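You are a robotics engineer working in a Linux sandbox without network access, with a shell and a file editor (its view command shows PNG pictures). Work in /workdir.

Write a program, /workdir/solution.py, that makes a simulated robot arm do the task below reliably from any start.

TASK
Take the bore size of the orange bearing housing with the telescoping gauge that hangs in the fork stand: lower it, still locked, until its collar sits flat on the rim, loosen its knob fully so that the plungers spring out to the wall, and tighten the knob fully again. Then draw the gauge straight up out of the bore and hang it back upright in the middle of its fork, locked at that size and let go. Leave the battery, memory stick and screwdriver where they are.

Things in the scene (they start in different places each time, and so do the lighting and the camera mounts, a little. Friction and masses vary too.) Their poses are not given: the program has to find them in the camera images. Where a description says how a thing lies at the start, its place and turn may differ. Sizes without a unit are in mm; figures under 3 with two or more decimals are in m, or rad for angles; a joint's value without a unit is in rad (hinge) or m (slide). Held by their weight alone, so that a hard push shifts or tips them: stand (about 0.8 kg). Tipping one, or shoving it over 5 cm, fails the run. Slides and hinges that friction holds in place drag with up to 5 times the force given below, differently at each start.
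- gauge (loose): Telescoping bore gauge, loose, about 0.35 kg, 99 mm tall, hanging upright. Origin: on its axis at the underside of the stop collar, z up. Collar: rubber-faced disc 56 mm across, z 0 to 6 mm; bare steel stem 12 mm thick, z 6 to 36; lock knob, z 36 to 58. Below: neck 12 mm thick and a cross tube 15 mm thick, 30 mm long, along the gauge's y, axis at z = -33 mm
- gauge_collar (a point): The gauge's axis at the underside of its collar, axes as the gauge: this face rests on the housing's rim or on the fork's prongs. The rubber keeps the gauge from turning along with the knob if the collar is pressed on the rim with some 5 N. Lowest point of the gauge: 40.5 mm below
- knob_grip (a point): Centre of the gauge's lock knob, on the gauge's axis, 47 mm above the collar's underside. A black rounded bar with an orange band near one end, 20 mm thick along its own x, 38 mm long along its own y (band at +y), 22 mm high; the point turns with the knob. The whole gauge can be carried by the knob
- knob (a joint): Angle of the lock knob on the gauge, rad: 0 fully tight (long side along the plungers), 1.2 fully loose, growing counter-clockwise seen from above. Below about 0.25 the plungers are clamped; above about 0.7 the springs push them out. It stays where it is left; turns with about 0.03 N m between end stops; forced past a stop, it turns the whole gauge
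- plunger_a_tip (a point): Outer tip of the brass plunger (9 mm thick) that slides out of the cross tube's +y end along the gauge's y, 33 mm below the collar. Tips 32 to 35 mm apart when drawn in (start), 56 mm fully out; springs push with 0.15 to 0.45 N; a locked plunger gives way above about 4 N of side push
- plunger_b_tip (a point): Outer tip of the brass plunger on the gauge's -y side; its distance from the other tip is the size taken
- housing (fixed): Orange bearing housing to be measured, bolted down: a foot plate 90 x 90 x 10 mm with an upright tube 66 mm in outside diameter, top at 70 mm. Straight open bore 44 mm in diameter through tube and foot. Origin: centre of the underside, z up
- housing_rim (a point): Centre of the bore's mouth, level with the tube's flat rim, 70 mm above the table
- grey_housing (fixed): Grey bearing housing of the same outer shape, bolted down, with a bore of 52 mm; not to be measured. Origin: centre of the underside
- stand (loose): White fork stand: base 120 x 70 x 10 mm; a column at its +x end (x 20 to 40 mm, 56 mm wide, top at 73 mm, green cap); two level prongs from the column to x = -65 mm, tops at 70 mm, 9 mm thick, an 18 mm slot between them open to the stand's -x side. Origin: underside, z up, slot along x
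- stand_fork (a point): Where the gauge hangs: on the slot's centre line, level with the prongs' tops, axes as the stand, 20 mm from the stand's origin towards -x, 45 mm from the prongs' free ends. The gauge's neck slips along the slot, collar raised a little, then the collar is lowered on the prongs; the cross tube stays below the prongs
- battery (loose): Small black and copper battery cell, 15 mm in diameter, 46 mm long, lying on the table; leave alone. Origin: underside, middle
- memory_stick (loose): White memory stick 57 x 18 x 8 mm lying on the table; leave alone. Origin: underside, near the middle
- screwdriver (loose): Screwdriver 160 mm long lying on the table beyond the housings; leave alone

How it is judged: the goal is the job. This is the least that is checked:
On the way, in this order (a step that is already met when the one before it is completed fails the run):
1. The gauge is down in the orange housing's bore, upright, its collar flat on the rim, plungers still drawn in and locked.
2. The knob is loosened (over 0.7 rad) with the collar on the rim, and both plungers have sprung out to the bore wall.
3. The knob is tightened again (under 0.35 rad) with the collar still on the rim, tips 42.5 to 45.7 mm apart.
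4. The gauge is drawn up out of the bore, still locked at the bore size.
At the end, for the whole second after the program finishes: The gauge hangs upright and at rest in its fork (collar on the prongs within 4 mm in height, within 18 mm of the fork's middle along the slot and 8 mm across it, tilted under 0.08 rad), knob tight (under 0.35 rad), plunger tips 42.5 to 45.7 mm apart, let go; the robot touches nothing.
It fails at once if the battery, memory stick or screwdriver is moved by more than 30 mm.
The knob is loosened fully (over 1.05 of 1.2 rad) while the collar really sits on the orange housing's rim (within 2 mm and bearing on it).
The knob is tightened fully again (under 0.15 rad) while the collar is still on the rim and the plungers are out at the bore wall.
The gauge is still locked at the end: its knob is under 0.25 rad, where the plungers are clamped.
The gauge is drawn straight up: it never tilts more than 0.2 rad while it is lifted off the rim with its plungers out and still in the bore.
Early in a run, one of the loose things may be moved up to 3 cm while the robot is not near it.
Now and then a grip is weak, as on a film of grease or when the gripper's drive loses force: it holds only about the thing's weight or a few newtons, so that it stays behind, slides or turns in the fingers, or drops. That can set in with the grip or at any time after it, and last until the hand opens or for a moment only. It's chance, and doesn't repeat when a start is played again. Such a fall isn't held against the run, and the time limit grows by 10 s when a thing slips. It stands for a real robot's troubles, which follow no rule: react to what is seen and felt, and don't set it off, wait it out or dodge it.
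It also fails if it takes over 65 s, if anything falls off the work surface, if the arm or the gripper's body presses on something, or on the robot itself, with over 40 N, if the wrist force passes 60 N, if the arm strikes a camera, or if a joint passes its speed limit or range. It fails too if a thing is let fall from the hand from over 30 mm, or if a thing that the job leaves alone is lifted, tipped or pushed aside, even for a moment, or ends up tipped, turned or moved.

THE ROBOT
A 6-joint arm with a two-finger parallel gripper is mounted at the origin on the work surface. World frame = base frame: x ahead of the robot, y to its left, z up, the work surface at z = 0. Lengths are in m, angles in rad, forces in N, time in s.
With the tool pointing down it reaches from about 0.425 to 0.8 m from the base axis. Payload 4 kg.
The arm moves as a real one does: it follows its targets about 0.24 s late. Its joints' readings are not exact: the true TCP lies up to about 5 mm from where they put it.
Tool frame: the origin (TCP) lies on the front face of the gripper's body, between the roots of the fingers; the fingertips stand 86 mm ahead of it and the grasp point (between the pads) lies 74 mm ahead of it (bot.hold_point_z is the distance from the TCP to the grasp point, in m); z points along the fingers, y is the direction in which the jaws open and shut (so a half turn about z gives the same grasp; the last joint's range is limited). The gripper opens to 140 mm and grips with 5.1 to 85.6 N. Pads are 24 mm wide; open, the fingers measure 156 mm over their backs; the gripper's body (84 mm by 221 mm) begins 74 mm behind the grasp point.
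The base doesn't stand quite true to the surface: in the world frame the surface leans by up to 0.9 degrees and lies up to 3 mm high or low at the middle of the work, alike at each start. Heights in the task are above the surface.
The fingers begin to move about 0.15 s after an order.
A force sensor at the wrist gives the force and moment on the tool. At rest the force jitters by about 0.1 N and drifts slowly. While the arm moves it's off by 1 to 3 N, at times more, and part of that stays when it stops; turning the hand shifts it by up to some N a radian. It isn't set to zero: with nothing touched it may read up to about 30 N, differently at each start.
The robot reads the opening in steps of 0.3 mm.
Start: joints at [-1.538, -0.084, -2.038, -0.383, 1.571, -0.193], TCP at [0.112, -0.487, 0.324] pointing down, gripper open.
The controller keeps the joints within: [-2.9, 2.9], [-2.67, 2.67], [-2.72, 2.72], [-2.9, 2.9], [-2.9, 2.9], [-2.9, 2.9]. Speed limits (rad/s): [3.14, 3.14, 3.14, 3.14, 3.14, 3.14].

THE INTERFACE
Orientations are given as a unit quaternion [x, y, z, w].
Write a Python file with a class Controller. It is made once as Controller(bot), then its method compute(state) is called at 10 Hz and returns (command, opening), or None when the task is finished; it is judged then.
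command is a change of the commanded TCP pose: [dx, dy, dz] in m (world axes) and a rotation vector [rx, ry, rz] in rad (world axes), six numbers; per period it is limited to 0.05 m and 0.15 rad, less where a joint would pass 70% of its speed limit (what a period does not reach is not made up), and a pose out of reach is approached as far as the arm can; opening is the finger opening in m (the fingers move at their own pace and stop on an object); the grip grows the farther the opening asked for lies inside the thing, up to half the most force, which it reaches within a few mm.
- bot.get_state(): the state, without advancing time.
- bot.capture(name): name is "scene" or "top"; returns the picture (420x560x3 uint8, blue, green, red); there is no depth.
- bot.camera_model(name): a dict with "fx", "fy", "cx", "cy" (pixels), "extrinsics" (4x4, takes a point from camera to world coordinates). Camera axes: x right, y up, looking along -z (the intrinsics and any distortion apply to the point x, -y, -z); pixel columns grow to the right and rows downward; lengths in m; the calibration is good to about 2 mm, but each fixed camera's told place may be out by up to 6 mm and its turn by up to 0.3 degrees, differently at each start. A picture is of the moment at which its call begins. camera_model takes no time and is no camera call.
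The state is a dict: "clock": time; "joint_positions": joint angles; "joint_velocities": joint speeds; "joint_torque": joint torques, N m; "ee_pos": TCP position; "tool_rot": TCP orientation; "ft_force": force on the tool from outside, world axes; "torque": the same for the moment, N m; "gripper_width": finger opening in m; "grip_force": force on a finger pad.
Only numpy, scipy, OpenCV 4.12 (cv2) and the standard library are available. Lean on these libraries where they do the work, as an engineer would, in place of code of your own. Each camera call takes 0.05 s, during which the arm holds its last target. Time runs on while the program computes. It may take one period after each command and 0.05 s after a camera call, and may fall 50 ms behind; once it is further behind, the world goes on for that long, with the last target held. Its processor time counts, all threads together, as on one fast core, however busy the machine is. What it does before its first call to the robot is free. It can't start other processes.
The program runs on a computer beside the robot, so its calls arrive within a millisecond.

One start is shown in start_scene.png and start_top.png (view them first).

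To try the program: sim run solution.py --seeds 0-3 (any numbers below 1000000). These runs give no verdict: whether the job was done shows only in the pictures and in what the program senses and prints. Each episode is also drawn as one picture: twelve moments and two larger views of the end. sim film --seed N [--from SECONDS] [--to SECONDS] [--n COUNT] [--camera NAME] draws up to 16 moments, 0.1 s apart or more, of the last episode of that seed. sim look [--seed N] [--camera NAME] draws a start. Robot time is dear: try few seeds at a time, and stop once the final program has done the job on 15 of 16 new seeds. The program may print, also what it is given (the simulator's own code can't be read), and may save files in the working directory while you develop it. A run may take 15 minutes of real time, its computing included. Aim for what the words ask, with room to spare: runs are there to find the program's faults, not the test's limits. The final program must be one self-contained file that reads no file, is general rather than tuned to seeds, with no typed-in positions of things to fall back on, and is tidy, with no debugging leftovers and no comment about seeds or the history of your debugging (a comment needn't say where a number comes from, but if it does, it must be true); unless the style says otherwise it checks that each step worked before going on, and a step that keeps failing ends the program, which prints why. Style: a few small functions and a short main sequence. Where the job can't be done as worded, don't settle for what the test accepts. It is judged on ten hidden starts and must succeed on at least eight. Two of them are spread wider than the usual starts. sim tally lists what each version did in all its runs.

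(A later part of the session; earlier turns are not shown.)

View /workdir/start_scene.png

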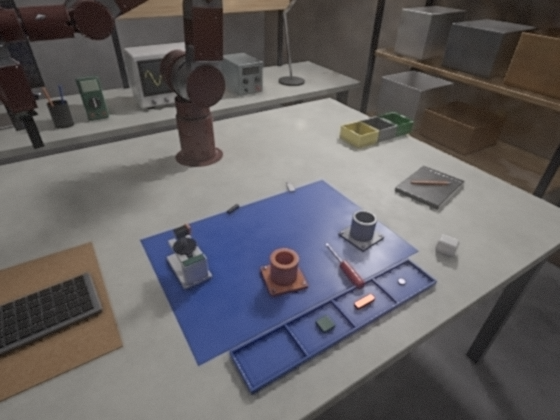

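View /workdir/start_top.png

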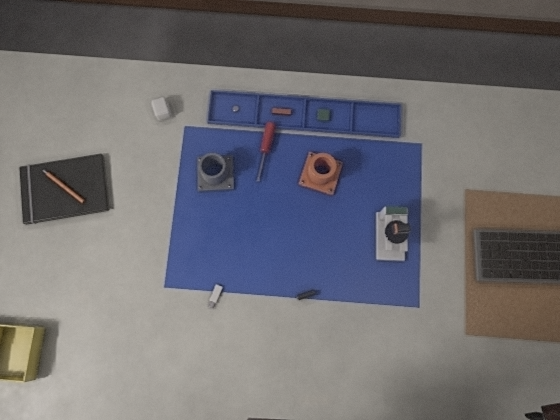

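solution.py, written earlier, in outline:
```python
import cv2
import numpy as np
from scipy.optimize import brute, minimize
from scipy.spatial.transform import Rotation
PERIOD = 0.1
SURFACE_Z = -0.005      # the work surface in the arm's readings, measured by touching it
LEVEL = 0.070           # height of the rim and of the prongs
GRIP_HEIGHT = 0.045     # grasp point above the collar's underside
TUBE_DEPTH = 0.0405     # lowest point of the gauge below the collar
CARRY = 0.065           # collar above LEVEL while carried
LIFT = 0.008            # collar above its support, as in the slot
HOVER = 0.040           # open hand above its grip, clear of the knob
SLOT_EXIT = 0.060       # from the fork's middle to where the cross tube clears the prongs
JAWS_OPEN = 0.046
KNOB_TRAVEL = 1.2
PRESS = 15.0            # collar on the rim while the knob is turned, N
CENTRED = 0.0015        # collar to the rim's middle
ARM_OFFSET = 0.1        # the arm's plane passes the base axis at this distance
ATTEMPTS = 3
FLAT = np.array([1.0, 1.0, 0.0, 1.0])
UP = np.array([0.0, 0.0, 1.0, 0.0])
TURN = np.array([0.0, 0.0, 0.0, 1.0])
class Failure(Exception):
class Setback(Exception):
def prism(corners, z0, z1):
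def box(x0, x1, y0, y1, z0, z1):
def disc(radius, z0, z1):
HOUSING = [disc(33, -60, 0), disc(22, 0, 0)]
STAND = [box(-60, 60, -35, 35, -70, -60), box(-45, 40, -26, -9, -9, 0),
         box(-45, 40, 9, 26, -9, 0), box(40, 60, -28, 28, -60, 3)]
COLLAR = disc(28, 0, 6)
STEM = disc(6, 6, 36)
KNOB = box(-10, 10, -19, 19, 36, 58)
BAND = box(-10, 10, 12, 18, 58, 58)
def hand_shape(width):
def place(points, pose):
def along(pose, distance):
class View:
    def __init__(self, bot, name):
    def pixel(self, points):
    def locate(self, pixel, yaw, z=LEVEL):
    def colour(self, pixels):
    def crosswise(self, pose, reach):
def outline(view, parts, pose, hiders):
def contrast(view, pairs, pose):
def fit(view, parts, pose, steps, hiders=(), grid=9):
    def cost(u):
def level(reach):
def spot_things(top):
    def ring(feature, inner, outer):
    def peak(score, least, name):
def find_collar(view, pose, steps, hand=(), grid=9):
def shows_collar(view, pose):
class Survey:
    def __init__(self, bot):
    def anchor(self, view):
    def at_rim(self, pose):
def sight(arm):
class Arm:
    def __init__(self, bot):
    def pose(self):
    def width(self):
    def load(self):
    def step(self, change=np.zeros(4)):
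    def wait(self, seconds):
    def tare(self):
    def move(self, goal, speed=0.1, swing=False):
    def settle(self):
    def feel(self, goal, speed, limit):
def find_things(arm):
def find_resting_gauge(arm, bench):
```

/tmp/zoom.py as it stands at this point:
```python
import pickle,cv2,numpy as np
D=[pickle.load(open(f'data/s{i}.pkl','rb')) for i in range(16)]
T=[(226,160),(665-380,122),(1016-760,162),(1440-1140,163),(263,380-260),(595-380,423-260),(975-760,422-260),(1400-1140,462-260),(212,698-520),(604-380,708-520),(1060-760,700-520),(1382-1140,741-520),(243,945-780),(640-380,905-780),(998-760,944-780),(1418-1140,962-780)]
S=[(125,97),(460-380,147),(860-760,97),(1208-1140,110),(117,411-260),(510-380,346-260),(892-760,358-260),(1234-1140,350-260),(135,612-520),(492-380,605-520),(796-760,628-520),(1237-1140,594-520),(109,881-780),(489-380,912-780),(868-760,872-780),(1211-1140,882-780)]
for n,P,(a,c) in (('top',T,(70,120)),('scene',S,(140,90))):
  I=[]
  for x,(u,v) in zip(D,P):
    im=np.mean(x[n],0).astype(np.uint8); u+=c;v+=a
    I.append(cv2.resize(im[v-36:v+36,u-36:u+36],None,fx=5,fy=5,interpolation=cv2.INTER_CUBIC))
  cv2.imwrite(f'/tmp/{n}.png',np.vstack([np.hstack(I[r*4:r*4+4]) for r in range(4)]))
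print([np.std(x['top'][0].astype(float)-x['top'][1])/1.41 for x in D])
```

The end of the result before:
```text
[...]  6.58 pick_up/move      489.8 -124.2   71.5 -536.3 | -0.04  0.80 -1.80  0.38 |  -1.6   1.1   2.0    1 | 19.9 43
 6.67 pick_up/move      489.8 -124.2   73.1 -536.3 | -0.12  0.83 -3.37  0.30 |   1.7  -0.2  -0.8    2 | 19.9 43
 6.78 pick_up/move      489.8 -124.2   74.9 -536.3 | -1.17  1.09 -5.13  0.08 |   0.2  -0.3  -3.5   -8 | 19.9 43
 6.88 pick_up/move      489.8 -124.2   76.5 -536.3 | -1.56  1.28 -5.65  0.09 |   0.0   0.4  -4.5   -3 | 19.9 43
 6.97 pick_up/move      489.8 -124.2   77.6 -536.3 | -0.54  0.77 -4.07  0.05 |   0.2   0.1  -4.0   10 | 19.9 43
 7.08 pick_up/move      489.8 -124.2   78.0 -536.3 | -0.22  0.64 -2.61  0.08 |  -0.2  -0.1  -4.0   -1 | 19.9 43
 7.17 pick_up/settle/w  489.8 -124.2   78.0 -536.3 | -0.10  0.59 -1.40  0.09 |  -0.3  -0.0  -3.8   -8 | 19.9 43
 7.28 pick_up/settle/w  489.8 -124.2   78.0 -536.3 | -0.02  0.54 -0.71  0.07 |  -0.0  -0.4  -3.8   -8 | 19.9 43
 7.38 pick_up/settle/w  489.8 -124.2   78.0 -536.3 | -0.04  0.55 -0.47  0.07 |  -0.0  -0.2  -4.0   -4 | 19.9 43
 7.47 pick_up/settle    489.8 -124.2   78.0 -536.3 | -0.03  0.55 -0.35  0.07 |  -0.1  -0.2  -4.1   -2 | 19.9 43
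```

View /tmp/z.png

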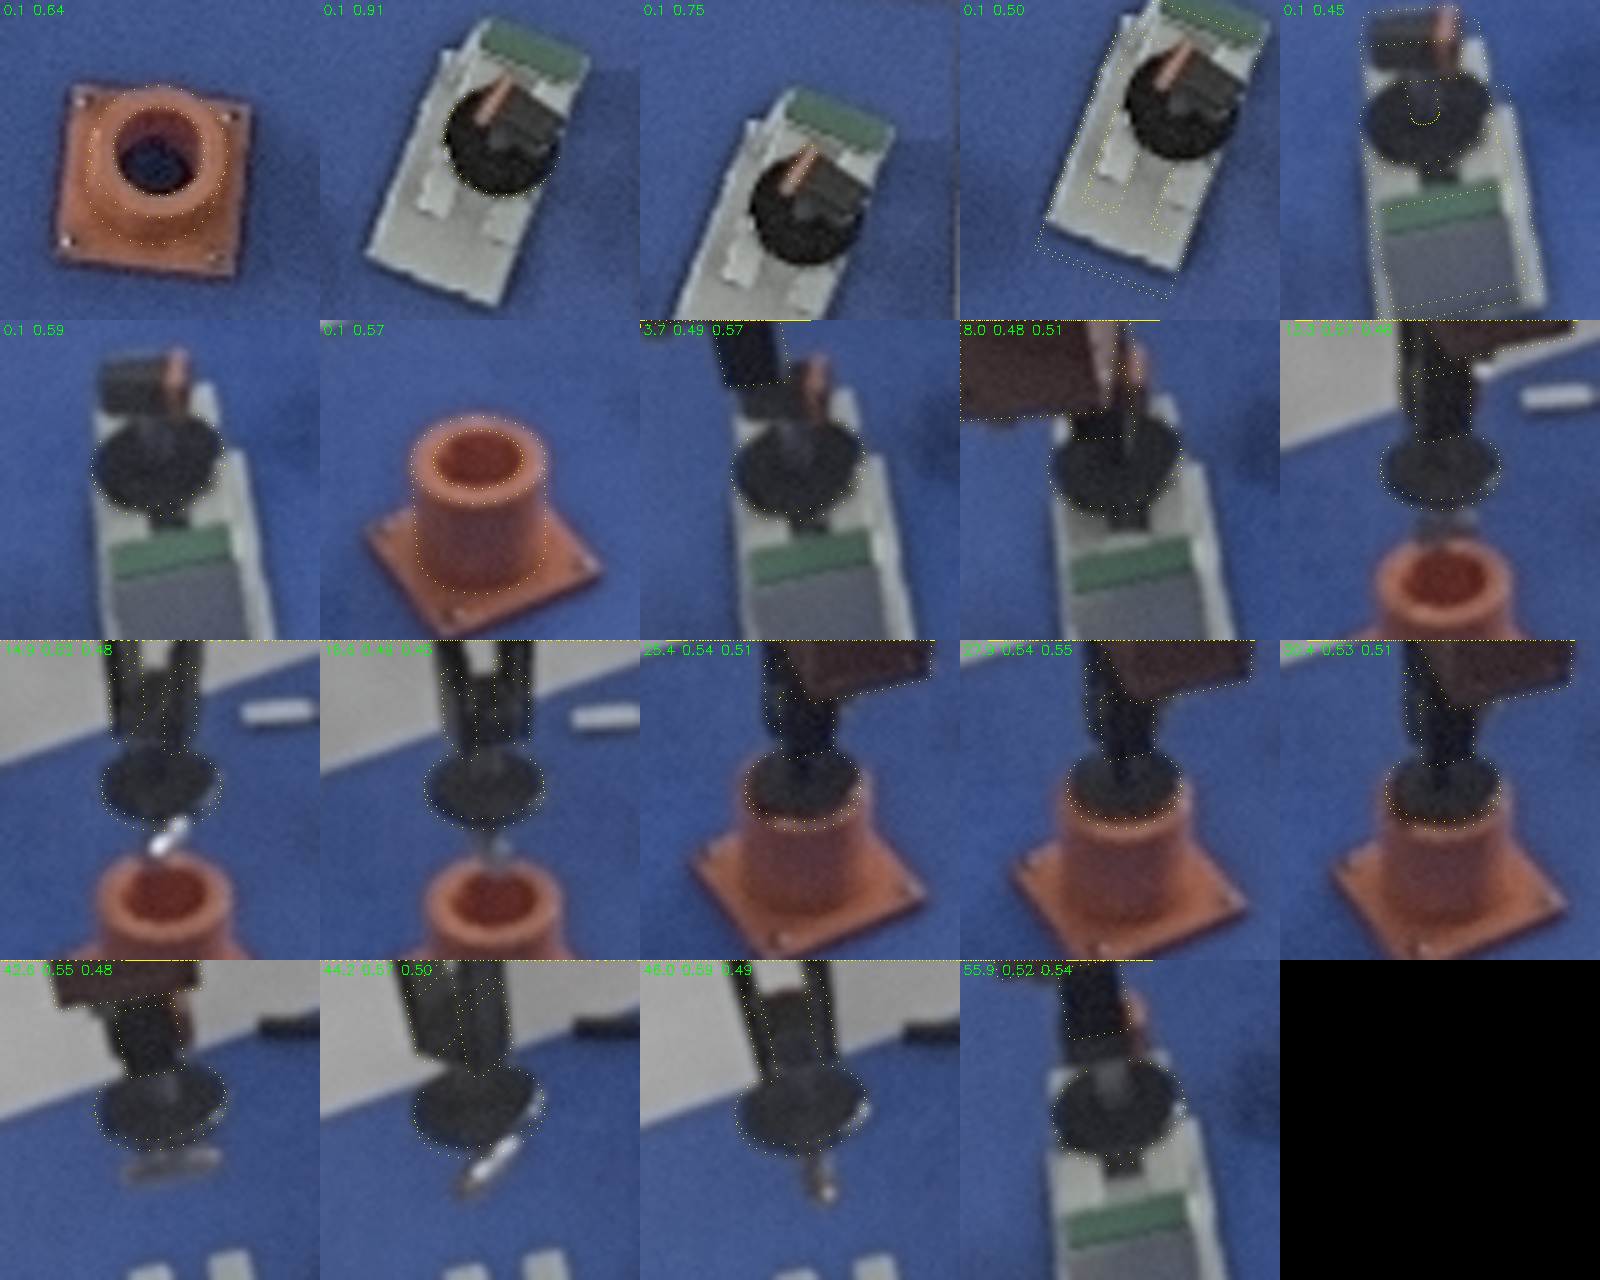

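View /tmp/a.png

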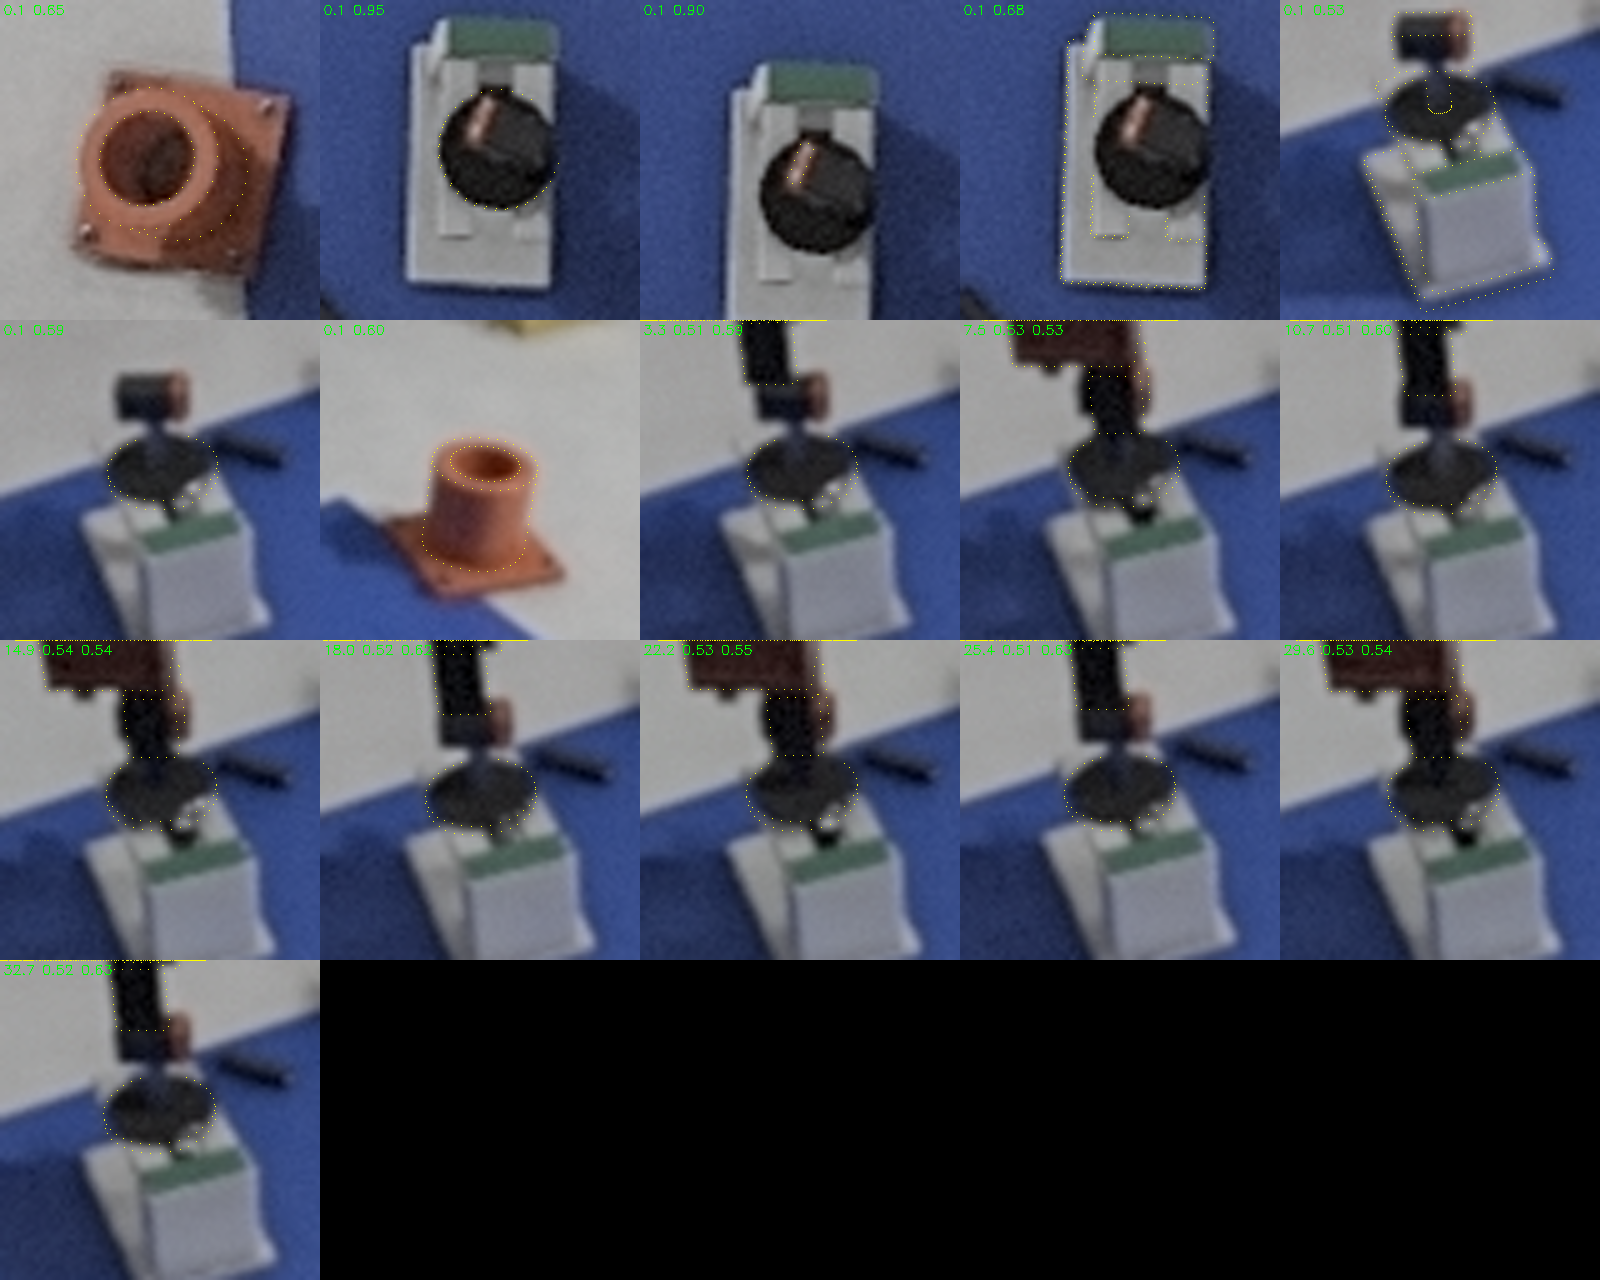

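```bash
cd /workdir; cat > off.py <<'E'
import sys,glob,pickle,numpy as np
import solution as S
from solution import *
np.set_printoptions(precision=1,suppress=True,linewidth=200)
class B: hold_point_z=.074
def mkview(v):
    w=View.__new__(View); w.image=np.float32(v['image']); w.eye=v['eye'].copy(); w.matrix=v['matrix']; return w
def mkarm(v):
    a=Arm.__new__(Arm); a.bot=B; a.state=v['state']; return a
def held_views():
    out=[]
    for k,f in enumerate(sorted(glob.glob('data/r*.pkl'))):
        log,views,fits=pickle.load(open(f,'rb'))
        for v in views[2:]:
            a=mkarm(v)
            if .018<a.width<.022 and a.pose[2]>.074: out.append((k,v))
    return out
E
cat > /tmp/t6.py <<'E'
import sys; sys.path.insert(0,'/workdir')
from off import *
H=held_views()
def sfit(view,pairs,pose,steps,grid,fn):
    steps=np.array(steps);n=len(steps)
    cost=lambda u:-fn(view,pairs,pose+u@steps)
    s=np.atleast_1d(brute(cost,[(-1,1)]*n,Ns=grid,finish=None))
    return pose+minimize(cost,s,method='Nelder-Mead',options={'initial_simplex':s+np.eye(n+1,n)/grid,'xatol':.003}).x@steps
def signed(view,pairs,pose,pw=.5):
    here,ahead=view.pixel(place(pairs,pose)).transpose(1,0,2)
    n=(ahead-here)[:,::-1]*[1,-1]; n*=.7/np.linalg.norm(n,axis=1,keepdims=True)
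    n*=np.sign(np.sum(n*(here-here.mean(0)),1))[:,None]
    o,i=view.colour([here+n,here-n]); d=(o-i).mean(1)
    return np.mean(np.sign(d)*(np.abs(d)+.02)**pw)
R=[]
for k,v in H:
    w=mkview(v); a=mkarm(v); p=a.pose; parts=hand_shape(a.width); st=w.crosswise(p+.15*UP,.016)
    pr=outline(w,parts,p,())
    hs=[sfit(w,pr,p,st,15,contrast), sfit(w,pr[pr[:,0,2]<.2359],p,st,15,contrast), sfit(w,pr[(pr[:,0,2]<.2359)&(pr[:,0,2]>.1)],p,st,15,contrast), sfit(w,pr[(pr[:,0,2]<.068)],p,st,15,contrast)]
    hid=[place(x,hs[1]) for x in [STEM,KNOB]+parts]; sc=w.crosswise(p,.007)
    c0=outline(w,[COLLAR],hs[1],hid); c1=outline(w,[disc(28,6,6)],hs[1],hid); c2=outline(w,[disc(28,3,6)],hs[1],hid)
    cs=[sfit(w,c0,hs[1],sc,11,contrast),sfit(w,c1,hs[1],sc,11,contrast),sfit(w,c1,hs[1],sc,11,signed),sfit(w,c1,hs[1],sc,11,lambda *a:signed(*a,1))]
    e=np.array(w.crosswise(p,1.)); 
    ray=w.eye-p[:3]; rel=p[3]-np.arctan2(ray[1],ray[0])
    r=np.array([(x-p)@e.T*1e3 for x in hs+cs]); R.append(r)
    print(k,'%5.1f rel %.2f z %.0f y %4.0f'%(v['state']['clock'],rel,p[2]*1e3,p[1]*1e3),'lat',r[:,0],'vert',r[:,1])
R=np.array(R)
for j in (0,1):
  print('mean',(R[:,4:,None,j]-R[:,None,:4,j]).mean(0)); print('std',(R[:,4:,None,j]-R[:,None,:4,j]).std(0).round(2).tolist())
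E
python3 /tmp/t6.py
```

```text
0   7.3 rel 0.35 z 78 y -217 lat [3.2 3.1 3.  4.2 4.5 5.  4.9 4.9] vert [ 0.9  1.1  1.1 -2.4  0.9 -1.7 -1.9 -1.6]
0  12.4 rel 0.37 z 135 y  -62 lat [1.9 2.4 2.5 2.6 4.6 5.3 5.  5.3] vert [ 0.8  2.2  1.9  3.1  2.2 -1.5 -1.6 -1.5]
0  41.5 rel 0.30 z 135 y  -61 lat [2.1 2.3 2.3 2.7 4.4 4.7 4.7 4.7] vert [ 0.6  1.3  1.4  3.5  2.  -1.7 -1.8 -1.9]
0  44.0 rel 0.04 z 135 y -206 lat [4.4 3.8 4.  2.4 5.3 6.  5.8 5.6] vert [-0.5  2.1  9.6  3.1  0.5 -1.6 -2.1 -1.9]
1   7.8 rel 0.49 z 78 y -302 lat [-3.7 -3.5 -3.6 -3.8 -3.  -3.2 -2.7 -2.9] vert [-5.2 -6.  -5.9  0.8 -4.5 -8.5 -4.5 -4.4]
1  12.2 rel 0.07 z 135 y -114 lat [-2.  -2.  -2.  -4.2 -0.7 -0.4 -0.6  0.5] vert [-4.8 -4.9 -5.  -6.6 -4.5 -4.4 -4.4 -4.2]
1  41.5 rel 0.01 z 135 y -113 lat [-1.5 -1.2 -1.1 -3.7 -0.7 -0.8  0.4  0.8] vert [-5.  -5.4 -5.2 -7.4 -5.1 -4.8 -4.2 -4.4]
1  43.4 rel 0.45 z 135 y -320 lat [-3.6 -3.6 -3.4 -3.6 -1.9 -2.3 -2.9 -3.2] vert [-5.3 -5.1 -5.3 -5.  -6.9 -7.4 -4.6 -5.3]
2   7.5 rel -0.17 z 78 y -124 lat [-1.5 -2.  -1.8 -5.7 -3.6 -4.4 -7.4 -4.5] vert [-2.9 -2.4 -2.2  5.6 -6.5 -5.5 -2.4 -6.3]
2  14.9 rel -0.17 z 78 y -128 lat [-1.5 -1.9 -1.6 -4.6 -2.1 -3.3 -3.4 -3.3] vert [-2.6 -2.5 -2.4  4.4 -5.8 -2.5 -2.6 -2.4]
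2  22.2 rel -0.17 z 78 y -130 lat [-1.3 -1.9 -1.4 -4.8 -3.6 -3.6 -2.  -2.9] vert [-2.  -1.9 -2.1  4.5 -5.8 -6.  -5.7 -6.6]
2  29.6 rel -0.17 z 78 y -132 lat [-1.5 -2.  -1.5 -4.5 -2.2 -3.5 -2.3 -2.3] vert [-2.7 -1.5 -1.6  1.6 -5.4 -6.8 -7.2 -7.1]
3   8.0 rel -0.23 z 78 y -227 lat [ -0.3  -0.5  -0.5 -11.3  -0.5  -0.8  -0.6  -0.6] vert [ 3.5  3.2  3.2 14.9  2.5  0.2 -0.8 -0. ]
3  13.3 rel 0.27 z 135 y  -41 lat [-1.9 -1.7 -1.7 -1.8 -0.5 -0.5 -2.2 -1.9] vert [ 2.3  3.   3.   2.9  3.6 -0.5  0.9  1. ]
3  14.9 rel 1.17 z 136 y  -41 lat [-2.4 -1.9 -1.6 -2.5 -1.8 -0.6 -2.9 -2.9] vert [ 2.1  3.   2.7 16.9  4.3  0.7  1.5  1.1]
3  16.6 rel 1.97 z 136 y  -41 lat [-1.4 -1.8 -2.2 -0.6 -3.5 -2.8 -3.9 -3.5] vert [ 2.3  2.9  2.6 16.5  4.3  0.7  1.   1.3]
3  42.6 rel -0.04 z 135 y -205 lat [-0.1 -0.1 -0.1 -4.1 -1.1 -1.5 -1.4 -1.5] vert [3.2 3.1 3.2 3.5 4.2 4.3 4.4 4.3]
3  44.2 rel 0.86 z 136 y -205 lat [-1.5 -1.4 -1.3 -0.9 -0.1  0.1 -3.6 -3.7] vert [2.6 3.4 3.3 4.4 0.7 0.4 2.  0.9]
3  46.0 rel 1.66 z 136 y -205 lat [-1.3 -1.3 -1.1 -1.4 -2.8 -1.7 -3.2 -3.4] vert [2.6 3.1 3.  4.7 4.8 0.3 5.4 5.4]
4   7.3 rel -0.38 z 78 y -221 lat [ 3.7  3.7  4.   3.3  1.3  0.9 -0.1 -1. ] vert [-4.  -2.7 -2.9 -3.  -5.6 -5.9 -2.2 -2.4]
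4  13.9 rel 1.26 z 136 y  353 lat [1.1 1.  1.1 2.  1.9 2.1 2.1 2.1] vert [-3.1 -2.8 -3.4  1.  -1.6 -3.7 -3.7 -3.7]
4  15.5 rel 2.16 z 136 y  353 lat [2.6 2.4 2.  3.  3.4 3.6 3.6 3.7] vert [-2.9 -2.4 -2.4  1.2 -1.2 -3.4 -3.4 -3.4]
4  17.2 rel 2.96 z 136 y  353 lat [1.9 2.6 2.6 2.1 3.5 3.9 3.9 3.5] vert [-2.4 -0.3 -0.9  0.2 -0.9 -2.9 -2.9 -2.9]
4  43.4 rel -0.08 z 136 y -204 lat [3.4 3.9 4.  0.2 1.3 1.4 1.8 1.6] vert [-4.6 -2.8 -3.4 -2.  -3.6 -6.9 -7.3 -6.9]
4  45.1 rel 0.82 z 136 y -204 lat [2.2 2.3 2.2 2.5 1.9 1.6 1.6 1.5] vert [-4.8 -4.2 -4.4 -3.  -4.8 -7.4 -7.4 -7.2]
4  46.7 rel 1.62 z 136 y -204 lat [2.3 2.  2.4 2.4 2.3 2.1 2.2 2. ] vert [-5.4 -4.9 -5.3  2.6 -5.  -7.7 -7.8 -7.2]
mean [[ 0.1  0.1  0.   1.4]
 [ 0.2  0.2  0.1  1.4]
 [-0.2 -0.2 -0.3  1. ]
 [-0.2 -0.2 -0.2  1.1]]
std [[1.47, 1.35, 1.42, 2.42], [1.75, 1.59, 1.68, 2.33], [2.01, 1.9, 1.95, 2.79], [1.92, 1.83, 1.9, 2.84]]
mean [[ 0.  -0.6 -0.8 -4. ]
 [-1.8 -2.4 -2.6 -5.8]
 [-1.  -1.6 -1.8 -5. ]
 [-1.1 -1.8 -1.9 -5.1]]
std [[1.81, 1.81, 2.48, 4.89], [1.31, 1.55, 2.28, 4.97], [1.83, 2.12, 2.8, 5.25], [1.8, 2.07, 2.75, 5.31]]
```

```bash
cd /workdir; cat > /tmp/t7.py <<'E'
import sys; sys.path.insert(0,'/workdir')
from off import *
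I=[]
for k,v in held_views()[::2][:12]:
    w=mkview(v); a=mkarm(v); p=a.pose; parts=hand_shape(a.width)
    h=fit(w,parts,p,w.crosswise(p+.15*UP,.016),grid=15)
    c=w.pixel(h[:3]); R=22;Z=9; u0,v0=np.round(c).astype(int)-R
    im=cv2.resize(np.clip(w.image[v0:v0+2*R,u0:u0+2*R]**.8*200,0,255).astype(np.uint8),None,fx=Z,fy=Z,interpolation=cv2.INTER_LANCZOS4)
    for q in (w.pixel(place(outline(w,[COLLAR],h,())[::3,0],h))-[u0,v0]+.5)*Z-.5: cv2.circle(im,tuple(np.round(q).astype(int).tolist()),1,(0,255,255),-1)
    I.append(im)
cv2.imwrite('/tmp/z.png',np.vstack([np.hstack(I[r:r+4]) for r in range(0,12,4)]))
E
python3 /tmp/t7.py
```

View /tmp/z.png

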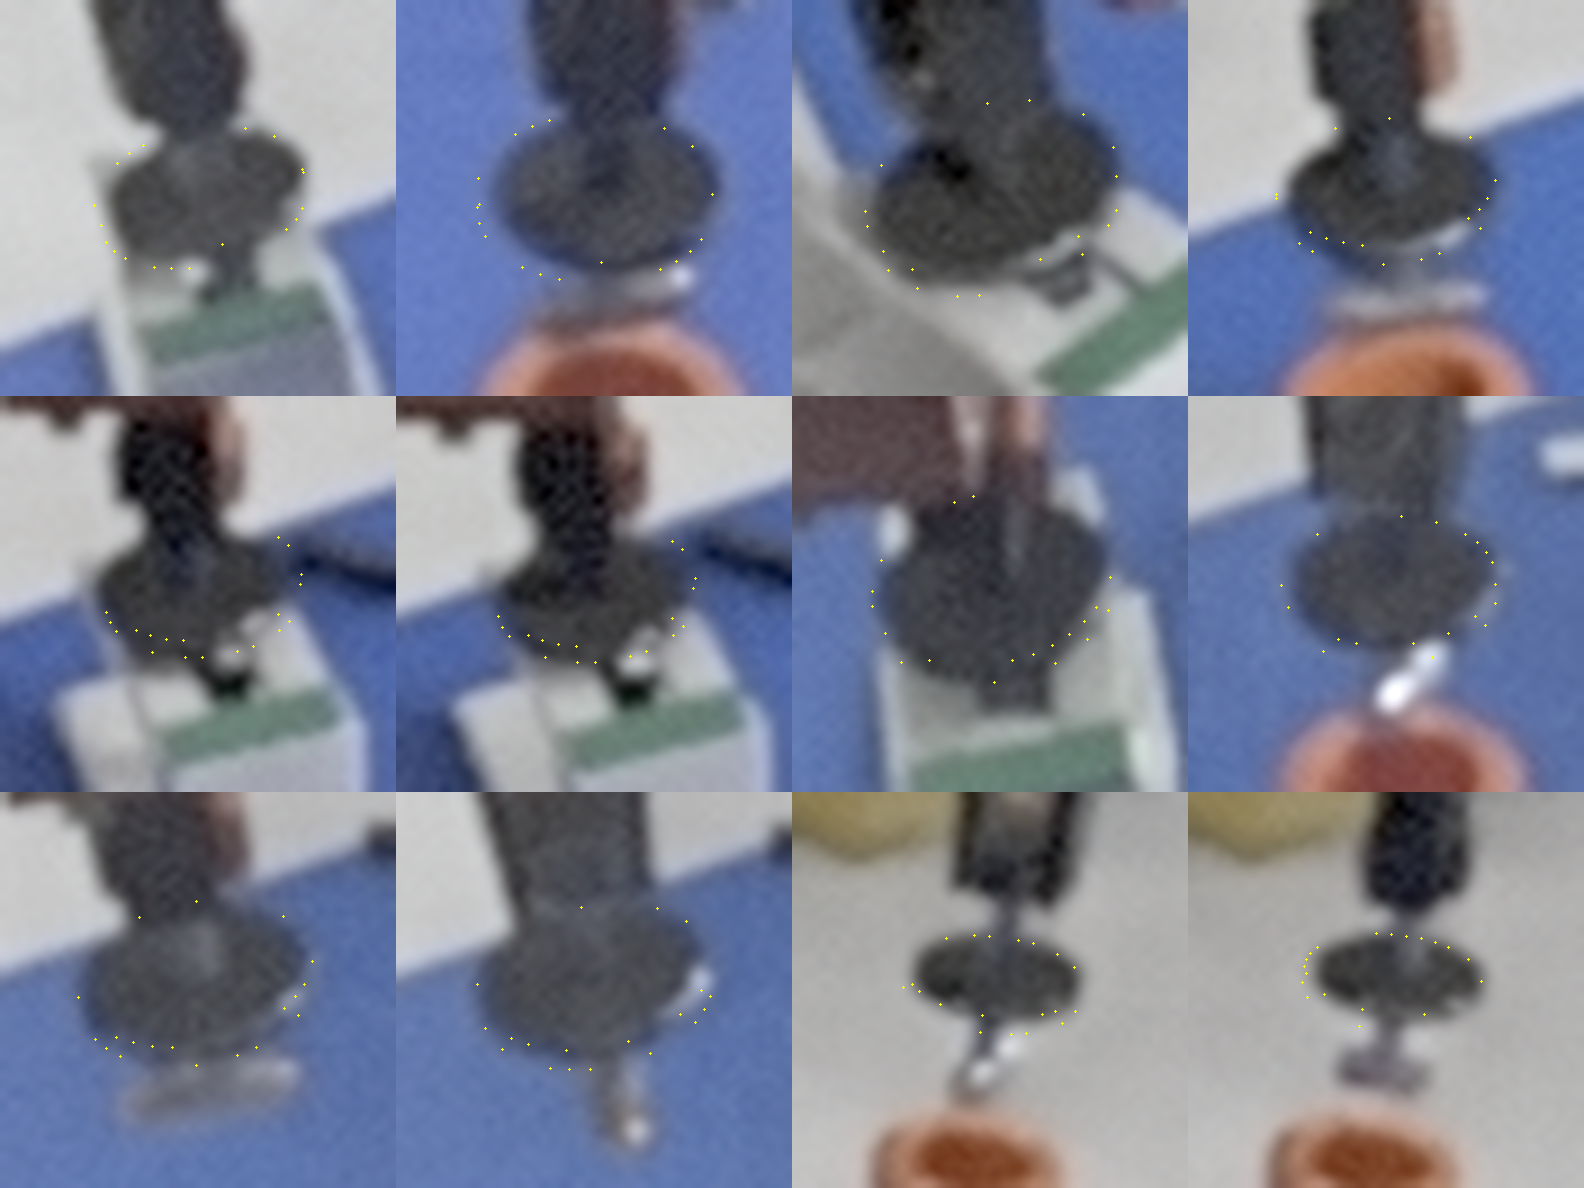

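```bash
cd /workdir; cat > /tmp/t8.py <<'E'
import sys; sys.path.insert(0,'/workdir')
from off import *
exec(open('/tmp/t6.py').read().split('R=[]')[0].split('from off import *')[1])
def con(h):
  def f(view,pairs,pose):
    here, ahead = view.pixel(place(pairs, pose)).transpose(1, 0, 2)
    normal = (ahead - here)[:, ::-1] * [1, -1]
    normal *= h / np.linalg.norm(normal, axis=1, keepdims=True)
    inside, outside = view.colour([here + normal, here - normal])
    return np.mean(np.sqrt(np.linalg.norm(inside - outside, axis=1) + 0.02))
  return f
P=[]
for k,v in H:
    w=mkview(v); a=mkarm(v); p=a.pose; parts=hand_shape(a.width); st=w.crosswise(p+.15*UP,.016)
    pr=outline(w,parts,p,()); h=sfit(w,pr[pr[:,0,2]<.2359],p,st,15,contrast); h2=sfit(w,pr,p,st,15,contrast)
    P.append((k,w,p,h,h2,[place(x,h) for x in [STEM,KNOB]+parts],np.array(w.crosswise(p,1.))))
for r in (25.5,26.5,27.2):
  for z in (3,5,6):
    for hh in (.7,1.2):
      E=[];C=[]
      for k,w,p,h,h2,hid,e in P:
        pr=outline(w,[disc(r,z,z)],h,hid); c=sfit(w,pr,h,w.crosswise(p,.007),11,con(hh)); E.append(np.r_[(c-h)@e.T,(c-h2)@e.T]*1e3); C.append(contrast(w,pr,c))
      E=np.array(E); print(r,z,hh,'mean',E.mean(0),'std',E.std(0).round(2).tolist(),round(float(np.mean(C)),3))
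      if r==26.5 and z==5: print(E[:,1]); print(E[:,3])
import pickle
D=[pickle.load(open(f'data/s{i}.pkl','rb')) for i in range(16)]
class Bt:
    def __init__(s,d): s.d=d
    def capture(s,n): return s.d[n][0]
    def camera_model(s,n): return s.d[n+'_m']
SV=[(View(Bt(d),'scene'),Survey(Bt(d))) for d in D]
for ro,ri in ((33,22),(32,22),(34,22),(33,21),(33,23),(33,20)):
    c=[];E=[]
    for w,s in SV:
        p=w.locate(s.rim_pixel,0); parts=[disc(ro,-60,0),disc(ri,0,0)]; q=fit(w,parts,p,level(.004)); c.append(contrast(w,outline(w,parts,q,()),q)); E.append(np.linalg.norm(q-p)*1e3)
    print(ro,ri,np.mean(c),np.array(E))
E
python3 /tmp/t8.py
```

```text
25.5 3 0.7 mean [0.2 0.9 0.2 1.5] std [2.09, 2.03, 2.2, 1.95] 0.587
25.5 3 1.2 mean [ 0.   0.5 -0.   1.1] std [2.08, 1.92, 2.18, 1.8] 0.58
25.5 5 0.7 mean [ 0.2 -1.   0.2 -0.4] std [1.98, 2.29, 2.08, 2.32] 0.589
25.5 5 1.2 mean [ 0.  -1.2  0.  -0.6] std [2.03, 2.01, 2.14, 1.89] 0.583
25.5 6 0.7 mean [-0.  -1.9 -0.  -1.3] std [2.08, 2.19, 2.19, 2.32] 0.588
25.5 6 1.2 mean [ 0.  -2.   0.  -1.4] std [2.05, 2.02, 2.16, 1.89] 0.583
26.5 3 0.7 mean [-0.1  0.9 -0.1  1.5] std [1.93, 1.76, 2.03, 1.7] 0.608
26.5 3 1.2 mean [-0.1  0.3 -0.1  1. ] std [1.94, 1.76, 2.07, 1.69] 0.602
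26.5 5 0.7 mean [-0.1 -0.9 -0.1 -0.3] std [1.94, 1.91, 2.06, 1.88] 0.609
[-1.3 -4.3 -3.3 -2.9 -2.9  0.6  0.8  0.8  0.1  0.1 -4.2 -3.9 -3.1  0.8 -1.5  1.3  1.3 -2.6  2.6  1.2 -0.1  0.  -0.9 -2.3 -0.2 -0.4]
[-1.1 -2.9 -2.6 -0.3 -3.7  0.5  0.3  0.9  0.6  0.2 -4.1 -2.6 -3.4  1.4 -0.5  1.8  1.3 -1.7  3.1  2.4  0.2  0.5  1.1 -0.5  0.4  0. ]
26.5 5 1.2 mean [-0.2 -1.2 -0.2 -0.6] std [1.94, 1.77, 2.07, 1.69] 0.602
[-1.8 -4.3 -3.6 -2.8 -2.5  1.2  1.2  0.6 -0.2 -0.8 -3.8 -4.2 -3.  -2.7 -1.3 -1.6  1.9 -1.1  2.2 -1.2 -0.2  0.1 -1.2 -1.6 -0.9 -0.8]
[-1.7 -2.9 -2.8 -0.2 -3.3  1.1  0.8  0.8  0.3 -0.6 -3.8 -2.9 -3.3 -2.  -0.3 -1.   1.8 -0.3  2.8  0.1  0.2  0.6  0.8  0.1 -0.3 -0.3]
26.5 6 0.7 mean [-0.1 -1.7 -0.1 -1.1] std [1.94, 1.82, 2.05, 1.67] 0.608
26.5 6 1.2 mean [-0.2 -2.1 -0.2 -1.5] std [1.95, 1.78, 2.07, 1.67] 0.602
27.2 3 0.7 mean [0.1 0.2 0.1 0.8] std [1.84, 1.76, 2.0, 1.6] 0.614
27.2 3 1.2 mean [-0.2  0.5 -0.2  1.1] std [1.96, 1.62, 2.09, 1.51] 0.608
27.2 5 0.7 mean [ 0.2 -1.4  0.2 -0.8] std [1.8, 1.74, 1.95, 1.58] 0.614
27.2 5 1.2 mean [-0.2 -1.1 -0.2 -0.5] std [1.88, 1.58, 2.0, 1.44] 0.608
27.2 6 0.7 mean [ 0.1 -2.3  0.1 -1.7] std [1.79, 1.77, 1.96, 1.58] 0.615
27.2 6 1.2 mean [-0.2 -2.1 -0.2 -1.5] std [1.83, 1.54, 1.96, 1.43] 0.608
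33 22 0.5879717 [0.  0.  0.2 0.  0.  0.  0.2 0.  0.  0.  0.  0.  0.  0.  0.  0.1]
32 22 0.58753425 [0.3 0.3 0.9 0.2 0.3 0.1 0.6 0.3 0.3 0.5 0.4 0.1 0.2 0.  0.3 0.4]
34 22 0.5800638 [0.8 0.4 0.4 0.1 0.3 0.5 0.2 0.4 0.3 0.9 0.3 0.5 0.2 0.1 0.1 0.3]
33 21 0.5957562 [0.4 0.6 1.  0.3 0.3 1.  0.5 0.3 0.5 0.2 0.5 0.2 0.5 0.4 0.4 0.3]
33 23 0.57142335 [0.9 0.7 0.4 0.2 0.1 0.9 0.4 0.4 0.8 0.7 0.  0.2 0.5 0.6 0.4 0.3]
33 20 0.5941509 [0.7 1.4 1.2 0.7 0.8 1.7 0.8 0.8 1.  0.3 0.6 0.5 1.1 0.9 0.6 0.6]
```

```bash
cd /workdir; cat > /tmp/t9.py <<'E'
import sys; sys.path.insert(0,'/workdir')
exec(open('/tmp/t8.py').read().split('P=[]')[0])
E=[]
for k,v in H:
    w=mkview(v); a=mkarm(v); p=a.pose; parts=hand_shape(a.width); st=w.crosswise(p+.15*UP,.016)
    pr=outline(w,parts,p,()); h=sfit(w,pr,p,st,15,con(1.))
    ray=p[:3]+[0,0,.15]-w.eye; ray=np.r_[ray/np.linalg.norm(ray),0]
    h3=sfit(w,pr,h,w.crosswise(p+.15*UP,.002)+[.012*ray],5,con(1.))
    e=np.array(w.crosswise(p,1.))
    c=sfit(w,outline(w,[disc(27,4.5,4.5)],h,[place(x,h) for x in [STEM,KNOB]+parts]),h,w.crosswise(p,.007),11,con(1.))
    d=w.eye-p[:3]
    E.append(np.r_[(c-h)@e.T,(c-h3)@e.T,(h3-h)@ray]*1e3); print(k,'%5.1f'%v['state']['clock'],'rel %.1f'%(p[3]-np.arctan2(d[1],d[0])),(p[:3]*1e3).round(),E[-1])
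print(np.mean(E,0),np.std(E,0))
E
python3 /tmp/t9.py
```

```text
0   7.3 rel 0.3 [ 446. -217.   78.] [ 1.7 -0.7  1.6 -1.1  2.6]
0  12.4 rel 0.4 [681. -62. 135.] [ 3.3 -2.   2.6 -3.6 10. ]
0  41.5 rel 0.3 [676. -61. 135.] [ 3.5 -2.1  3.2 -3.4  8.1]
0  44.0 rel 0.0 [ 391. -206.  135.] [ 1.5  0.5  1.8 -3.5 18. ]
1   7.8 rel 0.5 [ 607. -302.   78.] [ 1.5 -2.2  1.5 -2.5  1.9]
1  12.2 rel 0.1 [ 568. -114.  135.] [ 1.5  1.3  1.5  1.6 -2.2]
1  41.5 rel 0.0 [ 562. -113.  135.] [ 1.7  1.1  1.6  1.2 -1.4]
1  43.4 rel 0.5 [ 556. -320.  135.] [0.9 1.3 0.8 1.2 0.4]
2   7.5 rel -0.2 [ 490. -124.   78.] [-4.4  1.  -4.1 -1.  14.1]
2  14.9 rel -0.2 [ 491. -128.   78.] [-2.6 -0.  -2.5 -1.6 13.3]
2  22.2 rel -0.2 [ 495. -130.   78.] [-2.  -3.2 -1.3 -4.9 15.2]
2  29.6 rel -0.2 [ 499. -132.   78.] [-1.9 -2.2 -1.4 -5.1 21.5]
3   8.0 rel -0.2 [ 647. -227.   78.] [-0.2 -2.7  0.1 -3.9  6.1]
3  13.3 rel 0.3 [603. -41. 135.] [ 1.8 -2.2  1.5 -2.9  4.5]
3  14.9 rel 1.2 [603. -41. 136.] [-0.3  0.5 -0.4 -1.2  7.6]
3  16.6 rel 2.0 [603. -41. 136.] [-1.7 -0.5 -1.8 -2.3  9.9]
3  42.6 rel -0.0 [ 578. -205.  135.] [-0.7  2.  -0.5  0.4  8.6]
3  44.2 rel 0.9 [ 578. -205.  136.] [-1.5 -0.6 -1.6 -1.6  5.5]
3  46.0 rel 1.7 [ 578. -205.  136.] [-1.8  3.4 -1.6  2.1  5.7]
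4   7.3 rel -0.4 [ 489. -221.   78.] [-3.6  0.3 -3.2 -0.8 11.6]
4  13.9 rel 1.3 [542. 353. 136.] [ 1.3  1.   1.3 -0.5 10. ]
4  15.5 rel 2.2 [542. 353. 136.] [ 0.7  1.   1.9 -1.2 13.4]
4  17.2 rel 3.0 [542. 353. 136.] [ 2.   1.   1.9 -0.5 11.1]
4  43.4 rel -0.1 [ 432. -204.  136.] [-2.8  0.3 -2.6 -2.1 15.2]
4  45.1 rel 0.8 [ 432. -204.  136.] [-1.1  0.1 -1.2 -0.9  6.2]
4  46.7 rel 1.6 [ 432. -204.  136.] [-0.1  0.   0.1 -1.8  9.4]
[-0.1 -0.1 -0.  -1.5  8.7] [2.1 1.6 1.9 1.9 5.7]
```

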